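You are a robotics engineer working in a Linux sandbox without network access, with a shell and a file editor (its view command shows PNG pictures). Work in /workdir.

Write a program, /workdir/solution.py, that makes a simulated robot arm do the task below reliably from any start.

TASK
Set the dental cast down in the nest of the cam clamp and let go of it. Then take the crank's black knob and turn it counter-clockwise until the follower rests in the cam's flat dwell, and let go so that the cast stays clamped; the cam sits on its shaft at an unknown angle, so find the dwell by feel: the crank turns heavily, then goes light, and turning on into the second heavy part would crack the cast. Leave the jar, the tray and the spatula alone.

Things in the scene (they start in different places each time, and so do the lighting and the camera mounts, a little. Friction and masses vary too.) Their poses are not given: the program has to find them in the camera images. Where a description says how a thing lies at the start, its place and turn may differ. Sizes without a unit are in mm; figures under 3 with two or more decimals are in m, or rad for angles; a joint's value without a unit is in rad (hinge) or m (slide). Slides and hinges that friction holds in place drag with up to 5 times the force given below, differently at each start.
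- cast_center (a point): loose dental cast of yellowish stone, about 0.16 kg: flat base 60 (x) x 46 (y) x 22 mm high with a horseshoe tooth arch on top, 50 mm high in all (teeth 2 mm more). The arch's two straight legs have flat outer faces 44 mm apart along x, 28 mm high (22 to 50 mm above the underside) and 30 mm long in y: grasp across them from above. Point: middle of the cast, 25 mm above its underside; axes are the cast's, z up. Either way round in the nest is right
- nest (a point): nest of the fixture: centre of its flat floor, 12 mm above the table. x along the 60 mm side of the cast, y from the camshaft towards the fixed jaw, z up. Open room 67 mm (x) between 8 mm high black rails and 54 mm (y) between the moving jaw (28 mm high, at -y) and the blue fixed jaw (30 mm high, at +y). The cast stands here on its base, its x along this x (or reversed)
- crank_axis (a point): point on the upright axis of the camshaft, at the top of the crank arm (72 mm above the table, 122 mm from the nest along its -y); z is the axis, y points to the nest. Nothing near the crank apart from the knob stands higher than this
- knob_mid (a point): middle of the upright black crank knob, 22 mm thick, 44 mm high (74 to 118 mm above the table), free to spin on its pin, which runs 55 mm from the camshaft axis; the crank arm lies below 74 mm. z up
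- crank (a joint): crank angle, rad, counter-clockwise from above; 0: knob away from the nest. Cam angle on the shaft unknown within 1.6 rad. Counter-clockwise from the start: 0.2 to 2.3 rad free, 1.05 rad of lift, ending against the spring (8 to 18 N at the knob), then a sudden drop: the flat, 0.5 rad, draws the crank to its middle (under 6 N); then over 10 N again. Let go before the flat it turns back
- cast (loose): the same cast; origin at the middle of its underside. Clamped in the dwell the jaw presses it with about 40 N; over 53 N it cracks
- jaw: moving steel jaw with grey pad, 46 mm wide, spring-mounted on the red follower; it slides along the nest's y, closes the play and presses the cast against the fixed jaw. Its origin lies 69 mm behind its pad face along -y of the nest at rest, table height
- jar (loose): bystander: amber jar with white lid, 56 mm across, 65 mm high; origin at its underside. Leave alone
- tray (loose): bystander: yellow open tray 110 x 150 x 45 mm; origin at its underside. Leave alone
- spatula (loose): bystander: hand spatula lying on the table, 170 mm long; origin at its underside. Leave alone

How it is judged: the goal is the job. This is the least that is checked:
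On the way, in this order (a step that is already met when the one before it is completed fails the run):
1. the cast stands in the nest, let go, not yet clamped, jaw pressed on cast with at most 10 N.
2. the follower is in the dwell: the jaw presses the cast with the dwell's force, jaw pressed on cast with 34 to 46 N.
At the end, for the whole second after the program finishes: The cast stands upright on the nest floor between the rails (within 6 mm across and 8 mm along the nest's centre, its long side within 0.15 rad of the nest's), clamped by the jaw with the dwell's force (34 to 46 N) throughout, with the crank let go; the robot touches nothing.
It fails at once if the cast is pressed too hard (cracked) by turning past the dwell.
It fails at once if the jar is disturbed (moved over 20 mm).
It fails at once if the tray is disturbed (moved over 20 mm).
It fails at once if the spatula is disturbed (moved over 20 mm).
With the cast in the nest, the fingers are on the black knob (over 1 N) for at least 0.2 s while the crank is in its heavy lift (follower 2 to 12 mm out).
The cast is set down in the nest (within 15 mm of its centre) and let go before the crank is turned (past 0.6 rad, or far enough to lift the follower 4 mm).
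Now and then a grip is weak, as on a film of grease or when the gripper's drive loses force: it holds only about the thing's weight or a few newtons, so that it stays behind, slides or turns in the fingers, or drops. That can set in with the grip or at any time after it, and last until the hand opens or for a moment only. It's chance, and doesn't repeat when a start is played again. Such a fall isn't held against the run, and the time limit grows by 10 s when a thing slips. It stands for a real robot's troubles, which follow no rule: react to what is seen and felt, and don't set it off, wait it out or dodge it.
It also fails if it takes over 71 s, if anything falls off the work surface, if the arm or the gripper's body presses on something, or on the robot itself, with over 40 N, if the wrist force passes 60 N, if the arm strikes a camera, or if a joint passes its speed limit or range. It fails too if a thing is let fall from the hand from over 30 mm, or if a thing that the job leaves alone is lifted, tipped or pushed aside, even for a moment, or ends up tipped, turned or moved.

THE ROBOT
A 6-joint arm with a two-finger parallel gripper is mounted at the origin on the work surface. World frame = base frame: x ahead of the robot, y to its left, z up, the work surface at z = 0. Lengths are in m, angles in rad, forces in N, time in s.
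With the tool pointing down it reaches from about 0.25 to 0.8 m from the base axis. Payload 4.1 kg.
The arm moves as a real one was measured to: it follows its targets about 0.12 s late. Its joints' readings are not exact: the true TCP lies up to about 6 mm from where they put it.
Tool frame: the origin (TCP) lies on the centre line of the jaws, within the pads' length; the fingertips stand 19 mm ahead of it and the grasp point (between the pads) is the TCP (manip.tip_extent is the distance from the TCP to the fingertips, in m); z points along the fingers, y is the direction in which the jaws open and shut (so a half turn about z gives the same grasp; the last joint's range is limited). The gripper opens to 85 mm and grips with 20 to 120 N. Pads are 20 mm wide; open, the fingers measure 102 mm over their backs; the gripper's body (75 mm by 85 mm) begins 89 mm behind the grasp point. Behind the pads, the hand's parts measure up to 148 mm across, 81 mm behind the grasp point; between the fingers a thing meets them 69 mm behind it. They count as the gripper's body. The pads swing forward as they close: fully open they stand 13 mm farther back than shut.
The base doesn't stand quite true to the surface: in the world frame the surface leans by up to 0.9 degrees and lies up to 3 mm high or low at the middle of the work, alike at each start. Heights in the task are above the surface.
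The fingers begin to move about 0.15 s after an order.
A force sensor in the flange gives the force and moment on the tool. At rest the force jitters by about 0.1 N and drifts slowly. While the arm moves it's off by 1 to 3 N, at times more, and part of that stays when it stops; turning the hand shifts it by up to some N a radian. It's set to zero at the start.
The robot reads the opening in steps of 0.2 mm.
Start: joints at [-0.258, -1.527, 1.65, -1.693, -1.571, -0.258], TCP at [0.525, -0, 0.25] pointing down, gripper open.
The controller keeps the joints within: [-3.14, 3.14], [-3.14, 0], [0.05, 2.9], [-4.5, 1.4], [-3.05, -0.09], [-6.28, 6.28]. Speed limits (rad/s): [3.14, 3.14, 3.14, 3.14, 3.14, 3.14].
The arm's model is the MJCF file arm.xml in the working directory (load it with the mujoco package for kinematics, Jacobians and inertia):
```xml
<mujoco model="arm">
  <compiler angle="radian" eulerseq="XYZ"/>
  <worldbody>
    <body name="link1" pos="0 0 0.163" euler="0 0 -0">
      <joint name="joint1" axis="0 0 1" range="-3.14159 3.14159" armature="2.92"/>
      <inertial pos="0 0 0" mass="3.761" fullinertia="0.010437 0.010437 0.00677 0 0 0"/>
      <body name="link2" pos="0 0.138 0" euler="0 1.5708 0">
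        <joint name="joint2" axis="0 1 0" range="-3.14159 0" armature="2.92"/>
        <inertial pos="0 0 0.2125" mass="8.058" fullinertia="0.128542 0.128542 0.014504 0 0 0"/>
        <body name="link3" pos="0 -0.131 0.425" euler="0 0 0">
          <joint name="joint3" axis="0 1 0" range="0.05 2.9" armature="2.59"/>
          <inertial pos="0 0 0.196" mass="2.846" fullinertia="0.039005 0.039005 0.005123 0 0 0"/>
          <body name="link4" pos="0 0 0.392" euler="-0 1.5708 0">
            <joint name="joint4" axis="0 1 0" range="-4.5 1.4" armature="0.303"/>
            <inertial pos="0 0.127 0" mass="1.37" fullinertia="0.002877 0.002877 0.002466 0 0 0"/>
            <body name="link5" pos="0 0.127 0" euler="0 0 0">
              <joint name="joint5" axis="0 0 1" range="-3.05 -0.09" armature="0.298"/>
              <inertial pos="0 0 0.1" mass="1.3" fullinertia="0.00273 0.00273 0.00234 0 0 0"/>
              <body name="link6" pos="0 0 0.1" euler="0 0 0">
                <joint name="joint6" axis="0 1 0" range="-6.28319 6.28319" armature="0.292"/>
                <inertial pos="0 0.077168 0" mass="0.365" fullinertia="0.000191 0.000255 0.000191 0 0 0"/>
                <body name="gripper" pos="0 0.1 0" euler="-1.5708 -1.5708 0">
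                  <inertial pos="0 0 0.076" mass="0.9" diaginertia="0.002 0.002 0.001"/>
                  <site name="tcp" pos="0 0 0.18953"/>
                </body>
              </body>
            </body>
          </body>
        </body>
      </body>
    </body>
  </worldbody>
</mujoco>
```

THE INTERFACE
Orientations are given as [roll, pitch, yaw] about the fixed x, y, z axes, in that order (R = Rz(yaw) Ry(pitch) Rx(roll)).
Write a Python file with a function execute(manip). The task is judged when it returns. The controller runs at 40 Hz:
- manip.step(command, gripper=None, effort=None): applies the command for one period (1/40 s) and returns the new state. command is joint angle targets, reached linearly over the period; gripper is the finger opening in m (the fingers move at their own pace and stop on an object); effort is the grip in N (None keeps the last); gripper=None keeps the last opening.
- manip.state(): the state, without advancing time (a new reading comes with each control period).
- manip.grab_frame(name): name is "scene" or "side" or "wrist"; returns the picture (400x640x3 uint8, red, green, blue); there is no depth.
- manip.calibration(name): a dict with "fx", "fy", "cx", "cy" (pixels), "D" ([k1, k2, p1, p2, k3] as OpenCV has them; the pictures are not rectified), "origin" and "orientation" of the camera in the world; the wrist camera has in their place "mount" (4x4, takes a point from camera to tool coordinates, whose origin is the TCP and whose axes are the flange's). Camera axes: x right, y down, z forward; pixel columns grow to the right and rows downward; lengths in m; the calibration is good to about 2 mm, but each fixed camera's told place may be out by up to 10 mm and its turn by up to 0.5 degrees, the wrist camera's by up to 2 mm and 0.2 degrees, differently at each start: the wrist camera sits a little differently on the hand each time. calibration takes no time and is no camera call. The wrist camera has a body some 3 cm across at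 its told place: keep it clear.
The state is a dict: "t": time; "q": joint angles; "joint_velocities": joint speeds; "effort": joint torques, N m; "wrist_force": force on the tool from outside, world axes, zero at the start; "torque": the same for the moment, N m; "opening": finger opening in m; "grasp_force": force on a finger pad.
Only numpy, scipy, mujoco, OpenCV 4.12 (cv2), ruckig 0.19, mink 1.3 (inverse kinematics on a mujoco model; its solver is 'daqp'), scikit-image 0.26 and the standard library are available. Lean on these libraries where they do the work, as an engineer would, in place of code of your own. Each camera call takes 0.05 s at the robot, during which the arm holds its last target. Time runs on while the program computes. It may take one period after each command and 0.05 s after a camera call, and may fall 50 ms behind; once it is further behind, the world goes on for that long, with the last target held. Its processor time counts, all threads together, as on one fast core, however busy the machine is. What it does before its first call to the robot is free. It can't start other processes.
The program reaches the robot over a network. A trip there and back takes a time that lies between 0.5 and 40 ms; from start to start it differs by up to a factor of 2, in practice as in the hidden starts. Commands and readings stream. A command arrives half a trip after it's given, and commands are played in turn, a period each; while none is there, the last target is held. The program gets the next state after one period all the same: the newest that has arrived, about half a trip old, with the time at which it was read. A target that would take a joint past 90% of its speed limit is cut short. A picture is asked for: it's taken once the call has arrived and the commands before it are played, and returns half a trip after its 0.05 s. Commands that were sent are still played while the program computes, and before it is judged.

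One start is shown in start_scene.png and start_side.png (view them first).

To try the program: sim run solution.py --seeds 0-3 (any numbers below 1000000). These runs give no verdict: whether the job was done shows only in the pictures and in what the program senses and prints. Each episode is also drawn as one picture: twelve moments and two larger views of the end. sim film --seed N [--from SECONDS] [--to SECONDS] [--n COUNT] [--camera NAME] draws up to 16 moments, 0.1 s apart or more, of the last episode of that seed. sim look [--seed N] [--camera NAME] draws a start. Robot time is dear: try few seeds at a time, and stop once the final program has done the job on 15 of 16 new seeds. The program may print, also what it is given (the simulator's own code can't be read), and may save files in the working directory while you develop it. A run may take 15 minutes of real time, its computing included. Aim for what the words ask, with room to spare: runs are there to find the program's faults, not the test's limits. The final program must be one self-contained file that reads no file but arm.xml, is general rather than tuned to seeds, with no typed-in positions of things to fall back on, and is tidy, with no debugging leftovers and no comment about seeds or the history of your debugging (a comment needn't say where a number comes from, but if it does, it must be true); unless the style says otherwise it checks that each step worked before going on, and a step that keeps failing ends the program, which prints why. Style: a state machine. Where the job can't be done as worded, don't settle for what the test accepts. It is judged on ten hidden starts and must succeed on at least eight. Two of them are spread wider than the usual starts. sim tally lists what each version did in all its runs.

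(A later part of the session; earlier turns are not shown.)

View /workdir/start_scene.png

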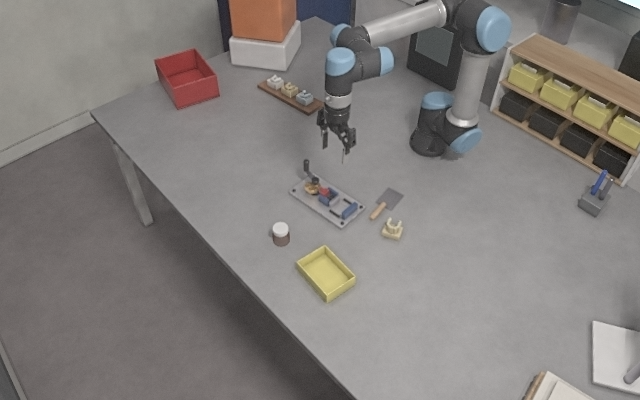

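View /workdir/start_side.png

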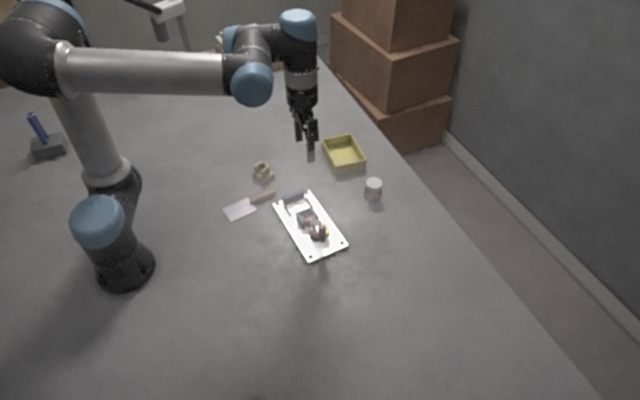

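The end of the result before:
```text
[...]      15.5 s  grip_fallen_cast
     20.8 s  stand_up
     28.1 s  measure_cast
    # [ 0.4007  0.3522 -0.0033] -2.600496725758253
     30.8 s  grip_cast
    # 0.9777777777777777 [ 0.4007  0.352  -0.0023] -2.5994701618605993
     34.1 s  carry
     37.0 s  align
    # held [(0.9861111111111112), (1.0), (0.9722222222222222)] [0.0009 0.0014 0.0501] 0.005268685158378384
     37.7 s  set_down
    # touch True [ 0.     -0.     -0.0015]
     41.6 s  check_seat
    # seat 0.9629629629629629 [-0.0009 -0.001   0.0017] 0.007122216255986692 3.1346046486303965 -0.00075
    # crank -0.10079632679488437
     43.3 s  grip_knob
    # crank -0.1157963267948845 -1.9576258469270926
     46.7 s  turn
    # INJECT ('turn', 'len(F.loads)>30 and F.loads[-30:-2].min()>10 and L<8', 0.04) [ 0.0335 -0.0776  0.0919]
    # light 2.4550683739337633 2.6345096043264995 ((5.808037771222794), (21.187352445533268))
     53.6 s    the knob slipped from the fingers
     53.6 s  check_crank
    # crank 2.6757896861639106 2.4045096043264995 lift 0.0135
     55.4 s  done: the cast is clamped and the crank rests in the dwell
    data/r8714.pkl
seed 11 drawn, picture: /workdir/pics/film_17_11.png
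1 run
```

```bash
cd /workdir; sim film --seed 11 --from 19 --to 30 --n 12 --camera scene
```

```text
picture: /workdir/pics/part_0_11.png
```

View /workdir/pics/part_0_11.png

```bash
cd /workdir; cat solution.py
```

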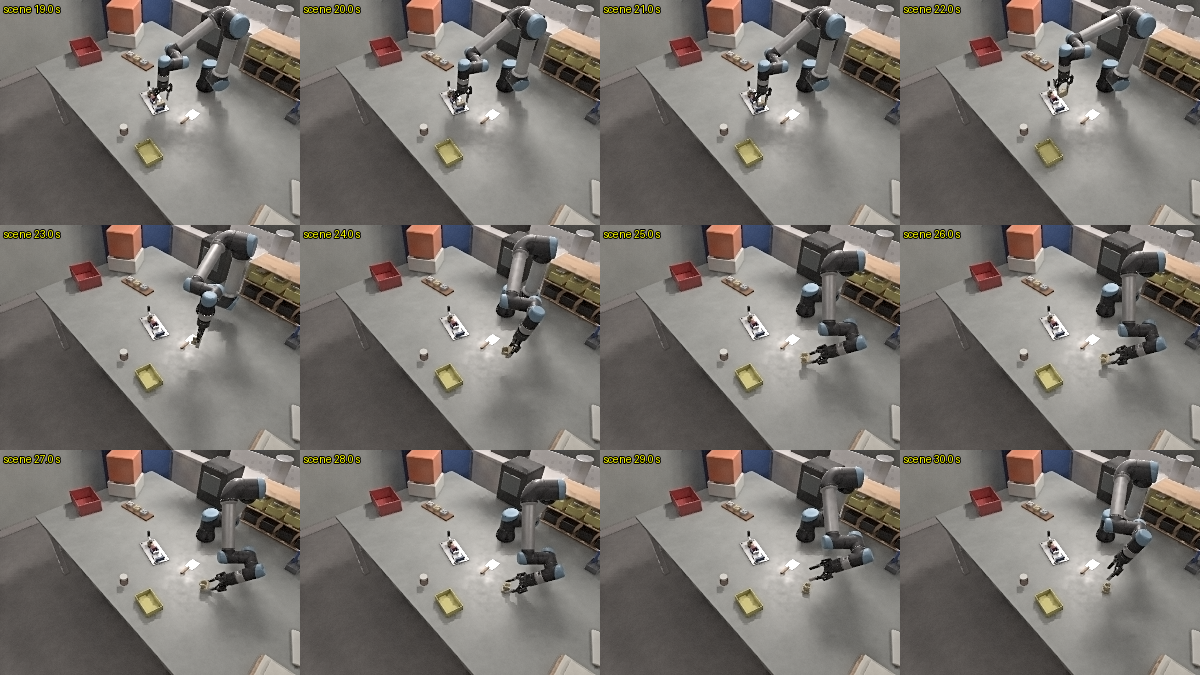

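```text
"""Sets a dental cast down in the cam clamp and cranks the clamp into its dwell.

Things are found by fitting the outlines of simple solid models to wrist camera
pictures; the dwell is found with the force sensor. The job is a state machine
(class Job): each state checks its own result and names the next state.
"""
from collections import Counter, namedtuple
from itertools import product

import cv2
import mink
import mujoco
import numpy as np
import ruckig
from scipy.ndimage import median_filter, uniform_filter1d
from scipy.optimize import least_squares
from scipy.spatial.transform import Rotation

cv2.setNumThreads(1)

MM = 1e-3
DT = 1 / 40
LAG = 0.15  # s by which the arm, as the program sees it, trails its targets


# ---------------------------------------------------------------- geometry

def pose(position, yaw=0.0):
    """4x4 pose of an upright frame."""
    T = np.eye(4)
    T[:3, :3] = Rotation.from_euler("z", yaw).as_matrix()
    T[:3, 3] = position
    return T


def tool_pose(position, yaw, lean=0.0):
    """4x4 pose of the tool pointing down, its x axis at yaw; lean tips the hand away from its camera."""
    T = pose(position)
    T[:3, :3] = Rotation.from_euler("xyz", [np.pi, -lean, yaw]).as_matrix()
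    return T


def displaced(T, delta):
    """T moved by delta (shift, rotation vector) in its own frame."""
    D = np.eye(4)
    D[:3, :3] = cv2.Rodrigues(np.array(delta[3:], float))[0]
    D[:3, 3] = delta[:3]
    return T @ D


def apply(T, points):
    return np.asarray(points) @ T[:3, :3].T + T[:3, 3]


def yaw_of(T):
    return np.arctan2(T[1, 0], T[0, 0])


def upright(T):
    return pose(T[:3, 3], yaw_of(T))


def tilt_of(T):
    return np.arccos(np.clip(T[2, 2], -1, 1))


def nearest(angle, reference, period=2 * np.pi):
    """The equivalent of angle (modulo period) that is nearest to reference."""
    return angle + period * np.round((reference - angle) / period)


def heading(angle):
    return np.stack([np.cos(angle), np.sin(angle), np.zeros_like(angle)], axis=-1)


# ------------------------------------------------------------------ models

# A convex solid. shade names the picture channel in which it stands out (None: it
# only hides things); with top_only, just the outline of its top face is fitted.
Part = namedtuple("Part", "vertices shade top_only")


def prism(corners, z0, z1, shade, top_only=False):
    """Upright prism; sizes in mm."""
    return Part(np.array([(x, y, z) for z in (z0, z1) for x, y in corners]) * MM, shade, top_only)


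def box(x0, x1, y0, y1, z0, z1, shade, top_only=False):
    return prism([(x0, y0), (x1, y0), (x1, y1), (x0, y1)], z0, z1, shade, top_only)


def cylinder(x, y, radius, z0, z1, shade, top_only=False):
    turn = np.linspace(0, 2 * np.pi, 14, endpoint=False)
    return prism(np.c_[x + radius * np.cos(turn), y + radius * np.sin(turn)], z0, z1, shade, top_only)


# Fixture, in the nest's frame: fixed jaw, follower guides, rails, screws and crank hub.
FIXTURE = [box(-34, 34, 27.2, 42.3, 0, 29.5, "blue", True), cylinder(0, -122, 13.6, 51, 59, "dark", True)]
for side in (-1, 1):
    FIXTURE += [box(side * 18, side * 27.5, -82.5, -39, 0, 28.5, "blue", True),
                box(side * 34, side * 38.8, -21.2, 21.2, 0, 8, "dark"),
                cylinder(side * 50, 46, 5.8, 0, 4, "dark"),
                cylinder(side * 50, -178, 5.8, 0, 4, "dark")]
MOVING_JAW = [box(-25, 25, -36, -25, 0, 28, None)]
FIXED_JAW_Y, FOLLOWER_Y, JAW_HEIGHT = 35 * MM, -82 * MM, 30 * MM
PLATE_X, PLATE_Y = 64 * MM, (-192 * MM, 55 * MM)
NEST_FLOOR = 12 * MM  # above the table

# Crank, in the nest's frame.
SHAFT = np.array([0, -122, 0]) * MM
CRANK_RADIUS = 55 * MM
KNOB_TOP = 103 * MM  # of the rim below its chamfer
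KNOB_WIDTH = 22 * MM

# Cast, origin at the middle of its underside: base, the two legs and the front of the arch.
CAST = [box(-29.7, 29.7, -22.7, 22.7, 1.5, 21.5, "warm"),
        box(-22, -12, -20, 10, 22, 49.5, "warm"),
        box(12, 22, -20, 10, 22, 49.5, "warm"),
        prism([(-21, 10), (21, 10), (10, 19.7), (-10, 19.7)], 22, 49.5, "warm")]
CAST_MIDDLE = np.array([0, 0, 23]) * MM  # about the middle of its silhouette
CAST_WIDTH = 44 * MM  # across the legs
CAST_BASE = np.array([60, 46, 22]) * MM


def hand_model(opening):
    """Solids, in the tool frame, that cover the fingers in the wrist picture."""
    half = opening / MM / 2
    tip = 20 - 12 * (opening / 0.085) ** 2
    return [part for s in (-1, 1) for part in (
        box(-12, 12, s * (half - 1), s * (half + 9), -50, tip, None),
        box(-20, 20, s * (half - 4), s * (half + 30), -90, -52, None))]


# ------------------------------------------------------------------ vision

GREY = 125  # pictures are balanced so that the table has this level in every colour

Fit = namedtuple("Fit", "pose support")  # support: share of the outline that lies on an edge


class View:
    """A wrist camera picture and the place it was taken from."""

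    def __init__(self, image, calibration, tool, opening):
        c = calibration
        self.K = np.array([[c["fx"], 0, c["cx"]], [0, c["fy"], c["cy"]], [0, 0, 1]])
        self.D = np.asarray(c["D"], float)
        self.tool = tool
        self.camera = tool @ c["mount"]
        self.from_world = np.linalg.inv(self.camera)
        self.size = np.array(image.shape[1::-1])

        rgb = cv2.GaussianBlur(image.astype(np.float32), (0, 0), 0.7)
        rgb *= GREY / np.median(rgb[:240:4, ::4].reshape(-1, 3), axis=0)
        red, green, blue = cv2.split(rgb)
        warm = (red + green) / 2 - blue
        self.shades = {"warm": warm, "blue": -warm, "red": red - green,
                       "dark": -20 * np.log((red + green + blue + 60) / (3 * GREY + 60))}
        self.hue, self.saturation, self.value = cv2.split(cv2.cvtColor(rgb, cv2.COLOR_RGB2HSV))

        self.hidden = self.silhouette(hand_model(opening), tool)

    def project(self, points):
        p = apply(self.from_world, points)
        xy = p[..., :2] / p[..., 2:]
        r2 = np.minimum((xy ** 2).sum(-1, keepdims=True), 2.0)
        xy = xy * (1 + r2 * (self.D[0] + r2 * (self.D[1] + r2 * self.D[4])))
        return xy * self.K.diagonal()[:2] + self.K[:2, 2]

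    def unproject(self, pixel, height):
        """The world point at the given height that is seen at pixel."""
        xy = cv2.undistortPoints(np.array([[pixel]], float), self.K, self.D)[0, 0]
        ray = self.camera[:3, :3] @ np.append(xy, 1)
        return self.camera[:3, 3] + ray * (height - self.camera[2, 3]) / ray[2]

    def sees(self, pixels):
        """Which pixels lie inside the picture and are not hidden."""
        index = np.clip(pixels, 0, self.size - 1).astype(int)
        inside = np.all((pixels > 3) & (pixels < self.size - 4), axis=-1)
        return inside & ~self.hidden[index[..., 1], index[..., 0]]

    def sample(self, shade, pixels):
        """The shade at a two-dimensional array of pixels."""
        return cv2.remap(self.shades[shade], pixels.astype(np.float32), None, cv2.INTER_LINEAR,
                         borderMode=cv2.BORDER_REPLICATE)

    def silhouette(self, parts, T):
        mask = np.zeros(self.size[::-1], np.uint8)
        for part in parts:
            pixels = np.round(self.project(apply(T, part.vertices)) * 8).astype(np.int32)
            cv2.fillConvexPoly(mask, cv2.convexHull(pixels), 1, shift=3)
        return mask > 0

    def coloured(self, hue_from, hue_to, saturation):
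        in_hue = (self.hue - hue_from) % 360 <= (hue_to - hue_from) % 360
        return in_hue & (self.saturation > saturation) & (self.value > 35)

    def blobs(self, mask, height):
        """Each patch of mask as (world point, area in m^2, own mask), if it lay at height."""
        mask = cv2.morphologyEx(mask.astype(np.uint8), cv2.MORPH_OPEN, np.ones((2, 2), np.uint8))
        count, labels, stats, centres = cv2.connectedComponentsWithStats(mask)
        for i in range(1, count):
            if stats[i, cv2.CC_STAT_AREA] < 25:
                continue
            point, right, down = (self.unproject(centres[i] + d, height) for d in ((0, 0), (1, 0), (0, 1)))
            pixel_area = np.linalg.norm(np.cross(right - point, down - point))
            yield point, stats[i, cv2.CC_STAT_AREA] * pixel_area, labels == i

    def outline(self, parts, T):
        """Visible points of the parts' outline: model points, outward normals, shades."""
        hulls = []
        for part in parts:
            pixels = self.project(apply(T, part.vertices))
            order = cv2.convexHull(pixels.astype(np.float32), returnPoints=False)[:, 0]
            corners = pixels[order]
            sides = np.roll(corners, -1, 0) - corners
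            lengths = np.linalg.norm(sides, axis=1)
            hulls.append((part.vertices[order], corners, lengths, sides[:, ::-1] * [1, -1] / lengths[:, None]))
        points, normals, shades = [], [], []
        for part, (vertices, _, lengths, outward) in zip(parts, hulls):
            top = part.vertices[:, 2].max()
            for a, b, length, normal in zip(vertices, np.roll(vertices, -1, 0), lengths, outward):
                if part.shade is None or (part.top_only and min(a[2], b[2]) < top):
                    continue
                count = max(1, int(length / 4))
                points += [a + (b - a) * (i + 1) / (count + 1) for i in range(count)]
                normals += [normal] * count
                shades += [part.shade] * count
        points, normals, shades = np.array(points), np.array(normals), np.array(shades)
        beside = self.project(apply(T, points)) + 1.5 * normals
        visible = self.sees(beside)
        for _, corners, _, outward in hulls:
            visible &= (beside @ outward.T - (corners * outward).sum(1)).max(1) > 0
        return points[visible], normals[visible], shades[visible]

    def edges(self, pixels, normals, shades, reach):
        """Distance along each normal to where the shade falls off; nan without an edge."""
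        steps = np.arange(-reach - 1, reach + 1.25, 0.5)
        grid = pixels[:, None] + normals[:, None] * steps[:, None]
        profile = np.zeros(grid.shape[:2])
        for shade in set(shades):
            profile[shades == shade] = self.sample(shade, grid[shades == shade])
        fall, steps = profile[:, :-2] - profile[:, 2:], steps[1:-1]
        best = 1 + np.argmax((fall * np.exp(-0.5 * (steps / reach) ** 2))[:, 1:-1], axis=1)
        before, peak, after = (fall[np.arange(len(best)), best + i] for i in (-1, 0, 1))
        shift = 0.25 * (after - before) / np.maximum(2 * peak - before - after, 1e-6)
        return np.where(peak > 1.5, steps[best] + np.clip(shift, -0.5, 0.5), np.nan)

    def matches(self, parts, T, reach):
        """Outline points with their normals, and where along those the picture's edges lie (or nan)."""
        points, normals, shades = self.outline(parts, T)
        pixels = self.project(apply(T, points))
        return points, normals, (pixels * normals).sum(1) + self.edges(pixels, normals, shades, reach)

    def overlap(self, parts, T, blob):
        """Intersection over union of the parts' silhouette and blob."""
        model = self.silhouette(parts, T) & ~self.hidden
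        return np.count_nonzero(model & blob) / np.count_nonzero(model | blob)


def fit_outline(views, parts, guess, spread, reaches=(10, 6, 3, 2)):
    """The pose that puts the parts' outline on edges.

    spread is the guess's uncertainty (shift, rotation) in its own frame; reaches are
    the distances in pixels over which edges are sought in each round.
    """
    delta, support = np.zeros(6), 0.0
    for reach in reaches:
        matches = [view.matches(parts, displaced(guess, delta * spread), reach) for view in views]
        if min(len(points) for points, _, _ in matches) < 12:
            return Fit(guess, 0.0)

        def misses(d):
            T = displaced(guess, d * spread)
            return np.concatenate([(view.project(apply(T, points)) * normals).sum(1) - edges
                                   for view, (points, normals, edges) in zip(views, matches)])

        def residuals(d):  # Cauchy loss on the misses, quadratic loss on leaving the guess
            scale, miss = reach / 3, np.nan_to_num(misses(d))
            return np.r_[0.7 * np.sign(miss) * scale * np.sqrt(np.log1p((miss / scale) ** 2)), d]

        delta = least_squares(residuals, delta, method="lm", ftol=1e-3, x_scale=1.0).x
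        support = np.mean(np.abs(misses(delta)) < 1.2)
    return Fit(displaced(guess, delta * spread), support)


def find_fixture(view):
    """The nest's pose, starting from the red follower and the blue fixed jaw; None if unseen."""
    height = NEST_FLOOR + JAW_HEIGHT
    followers = [p for p, area, _ in view.blobs(view.coloured(340, 15, 0.3), height) if 2e-4 < area < 20e-4]
    jaws = [p for p, area, _ in view.blobs(view.coloured(200, 245, 0.25), height) if 5e-4 < area < 30e-4]
    fits = []
    for follower in followers:
        for jaw in jaws:
            along = jaw - follower
            if abs(np.linalg.norm(along) - (FIXED_JAW_Y - FOLLOWER_Y)) < 20 * MM:
                yaw = np.arctan2(along[1], along[0])
                origin = jaw - FIXED_JAW_Y * heading(yaw) - [0, 0, JAW_HEIGHT]
                fits.append(fit_outline([view], FIXTURE, pose(origin, yaw - np.pi / 2),
                                        [0.01, 0.01, 0.006, 0.01, 0.01, 0.1], (7, 5, 3, 2)))
    best = max(fits, key=lambda fit: fit.support, default=None)
    return best.pose if best and best.support > 0.5 else None


def find_crank(view, nest):
    """The direction of the crank arm as a world yaw, from the knob's even dark top; None if unseen."""
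    angles = np.arange(-np.pi, np.pi, 0.015)
    around = heading(np.linspace(0, 2 * np.pi, 20, endpoint=False))
    scores = []
    for radius in CRANK_RADIUS + np.linspace(-3, 3, 7) * MM:
        centres = SHAFT + radius * heading(angles) + [0, 0, KNOB_TOP]
        rings = [view.project(apply(nest, centres[:, None] + r * MM * around)) for r in (2, 4.5, 8.3, 11.3)]
        middle, core, rim, outside = (view.sample("dark", ring) for ring in rings)
        contrast = (np.clip(rim - outside, -6, 5) * view.sees(rings[-1])).mean(axis=1)
        darkness = np.minimum(np.percentile(rim, 20, axis=1), 3)
        unevenness = np.hstack([middle, core]).std(axis=1)
        scores.append(contrast + darkness - unevenness)
    score = uniform_filter1d(np.max(scores, axis=0), 3, mode="wrap")
    print('# knob score', score.max())
    return yaw_of(nest) + angles[score.argmax()] if score.max() > 4.6 else None


def follower_lift(view, nest):
    """How far the follower is out, from where the top of its red block lies along the slide."""
    rest, length, pitch = -78, 17.5, 0.25  # mm
    along = np.arange(rest - length, rest + 2 * length, pitch)
    x, y = np.meshgrid([-13, -11, -9, 9, 11, 13], along)
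    points = np.dstack([x, y, np.full_like(y, 30)]) * MM
    redness = view.sample("red", view.project(apply(nest, points))).max(axis=1)
    covered = uniform_filter1d(np.maximum(redness, 0) ** 2, round(length / pitch), mode="constant")
< truncated lines 331-635 >
...n self.look_from(apply(self.nest, [0, -0.072, CLEAR_HEIGHT + 0.025]), yaw)

    def cast_lost(self):
        return not self.arm.holds(CAST_WIDTH)

    def over_nest(self, height):
        """TCP position that puts the held cast's underside at height above the nest's centre."""
        return apply(self.nest, [0, 0, height]) - tool_pose([0, 0, 0], self.nest_yaw)[:3, :3] @ self.held[:3, 3]

    def on_circle(self, angle, height, radius=CRANK_RADIUS):
        """The point at height over the knob when the crank arm has the world yaw angle."""
        return apply(self.nest, SHAFT + radius * heading(angle - yaw_of(self.nest)) + [0, 0, height])

    # States: finding things

    def survey(self):
        """Finds the fixture and the cast from high above."""
        self.cast = None
        for offset in SURVEY_OFFSETS:
            self.arm.move(self.start[:3] + offset, self.start[3])
            view = self.arm.look()
            if self.nest is None:
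                self.nest = find_fixture(view)
            if self.cast is None:
                self.cast = find_cast(view, 0.0)
            if self.nest is not None and self.cast is not None:
                return self.measure_fixture
        raise Failure("the fixture is not to be seen" if self.nest is None else "no upright cast is to be seen")

    def measure_fixture(self):
        view = self.look_at_fixture(self.nest_yaw)
        fit = fit_outline([view], FIXTURE, upright(self.nest), [0.005, 0.005, 0.006, 0.01, 0.01, 0.03])
        print('#', fit.support, fit.pose[:3, 3], fit.pose[:3, 2], yaw_of(fit.pose))
        if fit.support < 0.5:
            self.nest = None
            return self.retry("the fixture does not match from close by", self.survey)
        self.nest = fit.pose
        return self.measure_cast

    def measure_cast(self):
        yaw = nearest(yaw_of(self.cast) + np.pi / 2, self.nest_yaw, np.pi)
        view = self.look_from([*self.cast[:2, 3], self.floor + CLEAR_HEIGHT], yaw)
        cast = find_cast(view, self.ground(self.cast[:3, 3]))
        if cast is None:
            return self.retry("the cast does not match from close by",
                              self.survey if self.held is None else self.recover_cast)
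        self.cast = cast
        if self.free_spot is None:
            self.free_spot = cast[:3, 3]
        print('#', cast[:3, 3], yaw_of(cast))
        return self.grip_cast

    # States: the cast

    def grip_cast(self):
        arm = self.arm
        arm.step(gripper=CAST_WIDTH + CAST_ROOM)
        arm.move(apply(self.cast, CAST_GRIP_POINT) + [0, 0, 0.04],
                 nearest(yaw_of(self.cast) + np.pi / 2, self.nest_yaw, np.pi))
        fit = fit_outline([arm.look()], CAST, self.cast, [0.004, 0.004, 0.006, 0.01, 0.01, 0.05])
        print('#', fit.support, fit.pose[:3, 3], yaw_of(fit.pose))
        if fit.support < 0.5:
            return self.retry("the cast is not under the hand", self.measure_cast)
        self.cast = fit.pose
        arm.tare()
        if arm.touch(apply(self.cast, CAST_GRIP_POINT), 0.03, 7.0):
            return self.retry("the fingers met something beside the cast", self.measure_cast)
        arm.fingers(0.0, CAST_GRIP)
        if self.cast_lost():
            arm.fingers(CAST_WIDTH + CAST_ROOM)
            return self.retry("the fingers did not close on the cast's legs", self.measure_cast)
        self.held = np.linalg.inv(arm.tool()) @ self.cast
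        return self.carry

    def carry(self):
        """Takes the cast over the nest, clear of the bystanders, and of the knob if that is in the way."""
        arm = self.arm
        path = np.linspace(self.in_nest(self.cast[:3, 3]), [0, 0, 0], 30)
        passes_crank = np.linalg.norm((path - SHAFT)[:, :2], axis=1).min() < 0.11
        above = self.over_nest(0.125 if passes_crank else 0.065)
        if not (arm.move([*arm.target[:2], above[2]], speed=0.2, until=self.cast_lost)
                and arm.move(above, self.nest_yaw, speed=0.3, until=self.cast_lost)
                and arm.move(self.over_nest(0.05), until=self.cast_lost)):
            return self.dropped
        return self.align

    def align(self):
        """Measures how the cast sits in the fingers and centres it over the nest."""
        arm = self.arm
        view = arm.look()
        fits = [fit_outline([view], CAST, pose([0, 0, -sag]) @ view.tool @ self.held, [0.002, 0.004, 0.005, 0.08, 0.01, 0.03])
                for sag in (0, 8 * MM, 16 * MM)]
        fit = max(fits, key=lambda fit: fit.support)
        print('# held', [f.support for f in fits], apply(np.linalg.inv(view.tool), fit.pose[:3, 3]), tilt_of(fit.pose))
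        arm.step()
        if self.cast_lost():
            return self.dropped
        if fit.support < 0.55 or tilt_of(fit.pose) > 0.2:
            return self.retry("the cast sits askew in the fingers", self.stand_up)
        self.held = np.linalg.inv(view.tool) @ fit.pose
        arm.move(self.over_nest(JAW_HEIGHT + 6 * MM))
        return self.set_down

    def set_down(self):
        arm = self.arm
        arm.settle()
        arm.tare()
        touched = (arm.touch(self.over_nest(4 * MM), 0.02, 6.0, self.cast_lost)
                   or arm.touch(self.over_nest(-9 * MM), 0.006, 4.5, self.cast_lost))
        if self.cast_lost():
            return self.dropped
        cast = arm.tool() @ self.held
        print('# touch', touched, self.in_nest(cast[:3, 3]))
        if self.in_nest(cast[:3, 3])[2] > 5 * MM:
            arm.move(self.over_nest(0.05))
            return self.retry("the cast met something above the nest floor", self.align)
        arm.wait(LAG)
        self.cast = pose([*cast[:2, 3], self.floor], yaw_of(cast))
        arm.fingers(CAST_WIDTH + CAST_ROOM)
        return self.check_seat

    def check_seat(self):
        view = self.look_at_fixture(self.nest_yaw)
        view.hidden |= view.silhouette(MOVING_JAW, self.nest)
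        fit = fit_outline([view], CAST, self.cast, [0.003, 0.003, 0.003, 0.01, 0.03, 0.05], (6, 3, 2))
        seat = np.linalg.inv(self.nest) @ fit.pose
        print('# seat', fit.support, seat[:3, 3], tilt_of(seat), yaw_of(seat), follower_lift(view, self.nest))
        if (fit.support < 0.5 or np.abs(seat[:3, 3]).max() > 5 * MM or tilt_of(seat) > 0.1
                or abs(nearest(yaw_of(seat), 0, np.pi)) > 0.12):
            return self.retry("the cast does not stand in the nest", self.recover_cast)
        crank = find_crank(view, self.nest)
        if crank is None:
            return self.retry("the knob is not to be seen", self.check_seat)
        self.crank = nearest(crank, self.nest_yaw)
        print('# crank', self.crank - self.nest_yaw)
        return self.grip_knob

    # States: after a slip

    def dropped(self):
        self.cast = self.arm.tool() @ self.held
        self.arm.halt()
        return self.retry("the cast slipped from the fingers", self.recover_cast)

    def recover_cast(self):
        """Finds out where and how the cast lies, near where it was last known to be."""
        arm = self.arm
        arm.step(gripper=0.085)
        near = np.array([*self.cast[:2, 3], self.floor + CAST_MIDDLE[2]])
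        yaw, height = arm.target[3], self.floor + CLEAR_HEIGHT
        behind, aside = -0.04 * heading(yaw), 0.07 * heading(yaw + np.pi / 2)
        stone = nearest_stone(self.look_from([*(near + behind)[:2], height + 0.06], yaw), near)
        if stone is None:
            return self.retry("the fallen cast is not in sight", self.survey)
        views = [self.look_from([*(stone[0] + behind + side * aside)[:2], height], yaw) for side in (-1, 1)]
        cast = find_fallen_cast(views, stone[0])
        if cast is None:
            arm.move(arm.target[:3], nearest(yaw + np.pi / 2, self.nest_yaw))
            return self.retry("the fallen cast's pose is unclear", self.recover_cast)
        self.cast = cast
        if tilt_of(cast) < 0.15:
            return self.grip_cast
        return self.retry("the cast does not stand upright", self.grip_fallen_cast)

    def grip_fallen_cast(self):
        """Takes a leaning cast by its legs, and one that lies on its side or its teeth by its base."""
        arm, axes = self.arm, self.cast[:3, :3]
        if tilt_of(self.cast) < 0.6:
            across, width = 0, CAST_WIDTH
            grip = apply(self.cast, CAST_GRIP_POINT - [0, 0, 12 * MM]) + [0, 0, 15 * MM]
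        else:
            across = np.argmin(np.abs(axes[2, :2]))
            width = CAST_BASE[across]
            grip = apply(self.cast, [0, 0, CAST_BASE[2] / 2]) + [0, 0, 12 * MM]
        yaw = np.arctan2(axes[1, across], axes[0, across]) + np.pi / 2
        if heading(yaw) @ axes[:, 2] < 0:  # the camera goes to the side that the teeth point to
            yaw += np.pi
        arm.step(gripper=width + CAST_ROOM)
        arm.move([*grip[:2], arm.target[2]], nearest(yaw, self.nest_yaw))
        arm.move(grip + [0, 0, 0.055])
        arm.settle()
        arm.tare()
        if arm.touch(grip, 0.025, 6.0):
            if arm.target[2] > grip[2] + 10 * MM:
                return self.retry("the fingers met something beside the fallen cast", self.recover_cast)
            arm.move(arm.target[:3] + [0, 0, 6 * MM])  # the pads swing forward as they close
        arm.fingers(0.0, CAST_GRIP)
        if not arm.holds(width):
            arm.fingers(width + CAST_ROOM)
            return self.retry("the fingers did not close on the fallen cast", self.recover_cast)
        self.held = np.linalg.inv(arm.tool()) @ self.cast
        return self.stand_up

    def stand_up(self):
        """Sets the held cast down where it first stood, as nearly upright as the hand can lean."""
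        arm = self.arm
        width = arm.state["opening"]
        up = self.held[:3, 2]
        lean = np.clip(np.arctan2(up[0], -up[2]), 0, MOST_LEAN)
        yaw = np.arctan2(*self.free_spot[1::-1]) + np.pi / 2  # the hand leans across the arm's plane,
        if heading(yaw) @ (self.nest[:3, 3] - self.free_spot) < 0:  # away from the fixture
            yaw += np.pi
        turned = tool_pose([0, 0, 0], yaw, lean) @ self.held
        lowest = min(apply(turned, part.vertices)[:, 2].min() for part in CAST)
        landing = self.free_spot - [*apply(turned, CAST_MIDDLE)[:2], lowest]

        def lost():
            return arm.state["opening"] < width - 5 * MM

        if not (arm.move([*arm.target[:2], self.floor + CLEAR_HEIGHT], speed=0.2, until=lost)
                and arm.move([*landing[:2], arm.target[2]], nearest(yaw, self.nest_yaw), until=lost)
                and arm.move(landing + [0, 0, 0.03], lean=lean, until=lost)):
            return self.dropped
        arm.settle()
        arm.tare()
        arm.touch(landing - [0, 0, 0.012], 0.015, 5.0, lost)
        arm.fingers(width + CAST_ROOM + 4 * MM)
        self.cast = pose(self.free_spot, yaw + np.pi / 2)
        return self.measure_cast

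    # States: the crank

    def grip_knob(self):
        """Takes the knob with the pads square to its path, so that they push it without friction."""
        arm = self.arm
        arm.step(gripper=KNOB_WIDTH + 22 * MM)
        arm.move(self.on_circle(self.crank, CLEAR_HEIGHT - 0.015), self.crank)
        crank = find_crank(arm.look(), self.nest)
        if crank is None or abs(nearest(crank - self.crank, 0)) > 0.12:
            return self.retry("the knob is not under the hand", self.check_crank)
        self.crank = nearest(crank, self.crank)
        print('# crank', self.crank - self.nest_yaw, crank)
        arm.tare()
        if arm.touch(self.on_circle(self.crank, KNOB_GRIP_HEIGHT), 0.035, 7.0):
            return self.retry("the fingers met something above the knob", self.check_crank)
        arm.tare()
        arm.fingers(0.0, KNOB_GRIP)
        if not arm.holds(KNOB_WIDTH):
            return self.retry("the fingers did not close on the knob", self.check_crank)
        return self.turn

    def turn(self):
        """Turns through the heavy lift until the crank goes light, and on to the flat's middle."""
        arm = self.arm
        if self.first_crank is None:
            self.first_crank = self.crank
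        angle, speed, goal = self.crank, 0.0, np.inf
        give = np.zeros(2)  # outwards and upwards: the hand yields to forces across the knob's path
        while angle < goal:
            speed = min(CRANK_SPEED, speed + 1.5 * DT)
            angle = min(goal, angle + speed * DT)
            arm.step([*self.on_circle(angle, KNOB_GRIP_HEIGHT + give[1], CRANK_RADIUS + give[0]), angle, 0.0])
            reached = nearest(yaw_of(arm.tool()), angle)
            force = arm.force()
            load = -force @ heading(reached + np.pi / 2)
            give += np.array([0.3 * force @ heading(reached), 0.1 * force[2]]) * MM * DT
            give = np.clip(give, -8 * MM, 8 * MM)
            LOG.append((arm.state['t'], reached - self.nest_yaw, load, force @ heading(reached), force[2], CRANK_RADIUS + give[0], arm.state['opening'], arm.state['grasp_force']))
            if not arm.holds(KNOB_WIDTH):
                return self.retry("the knob slipped from the fingers", self.check_crank)
            if load > CRANK_FORCE:
                return self.retry("the crank is jammed", self.check_crank)
            if reached > self.first_crank + LONGEST_TURN:
                self.say("  the crank did not go light")
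                return self.check_crank
            if reached > self.crank + 0.04:  # by now the grip has taken up the load
                self.feel.add(reached, load)
                if goal == np.inf and self.feel.gone_light():
                    goal = self.feel.last_heavy() + INTO_FLAT
                    print('# light', reached - self.nest_yaw, goal - self.nest_yaw, self.feel.levels())
        arm.settle()
        return self.check_crank

    def check_crank(self):
        """Lets go. In the dwell the follower stays out and the crank stays beyond the heavy part."""
        arm = self.arm
        arm.fingers(0.06)
        arm.step(gripper=0.085)
        view = self.look_at_fixture(arm.target[3])
        nest = fit_outline([view], FIXTURE, self.nest, [0.003, 0.003, 0.003, 0.003, 0.003, 0.005], (6, 3, 2)).pose
        lift, crank, last_yaw = follower_lift(view, nest), find_crank(view, nest), arm.target[3]
        if crank is None:
            crank = find_crank(self.look_at_fixture(self.nest_yaw), self.nest)
        if crank is None:
            raise Failure("the knob is not to be seen")
        self.crank = nearest(crank, last_yaw)
        heavy = self.feel.last_heavy()
        print('# crank', self.crank - self.nest_yaw, heavy and heavy - self.nest_yaw, 'lift', lift)
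        if lift > DWELL_LIFT and heavy is not None and self.crank > heavy + 0.08:
            return None
        self.feel.rewind(self.crank if lift > DWELL_LIFT else -np.inf)
        return self.retry("the crank is not in the dwell", self.grip_knob)


LOG = []


def execute(manip):
    Job(manip).run()
```

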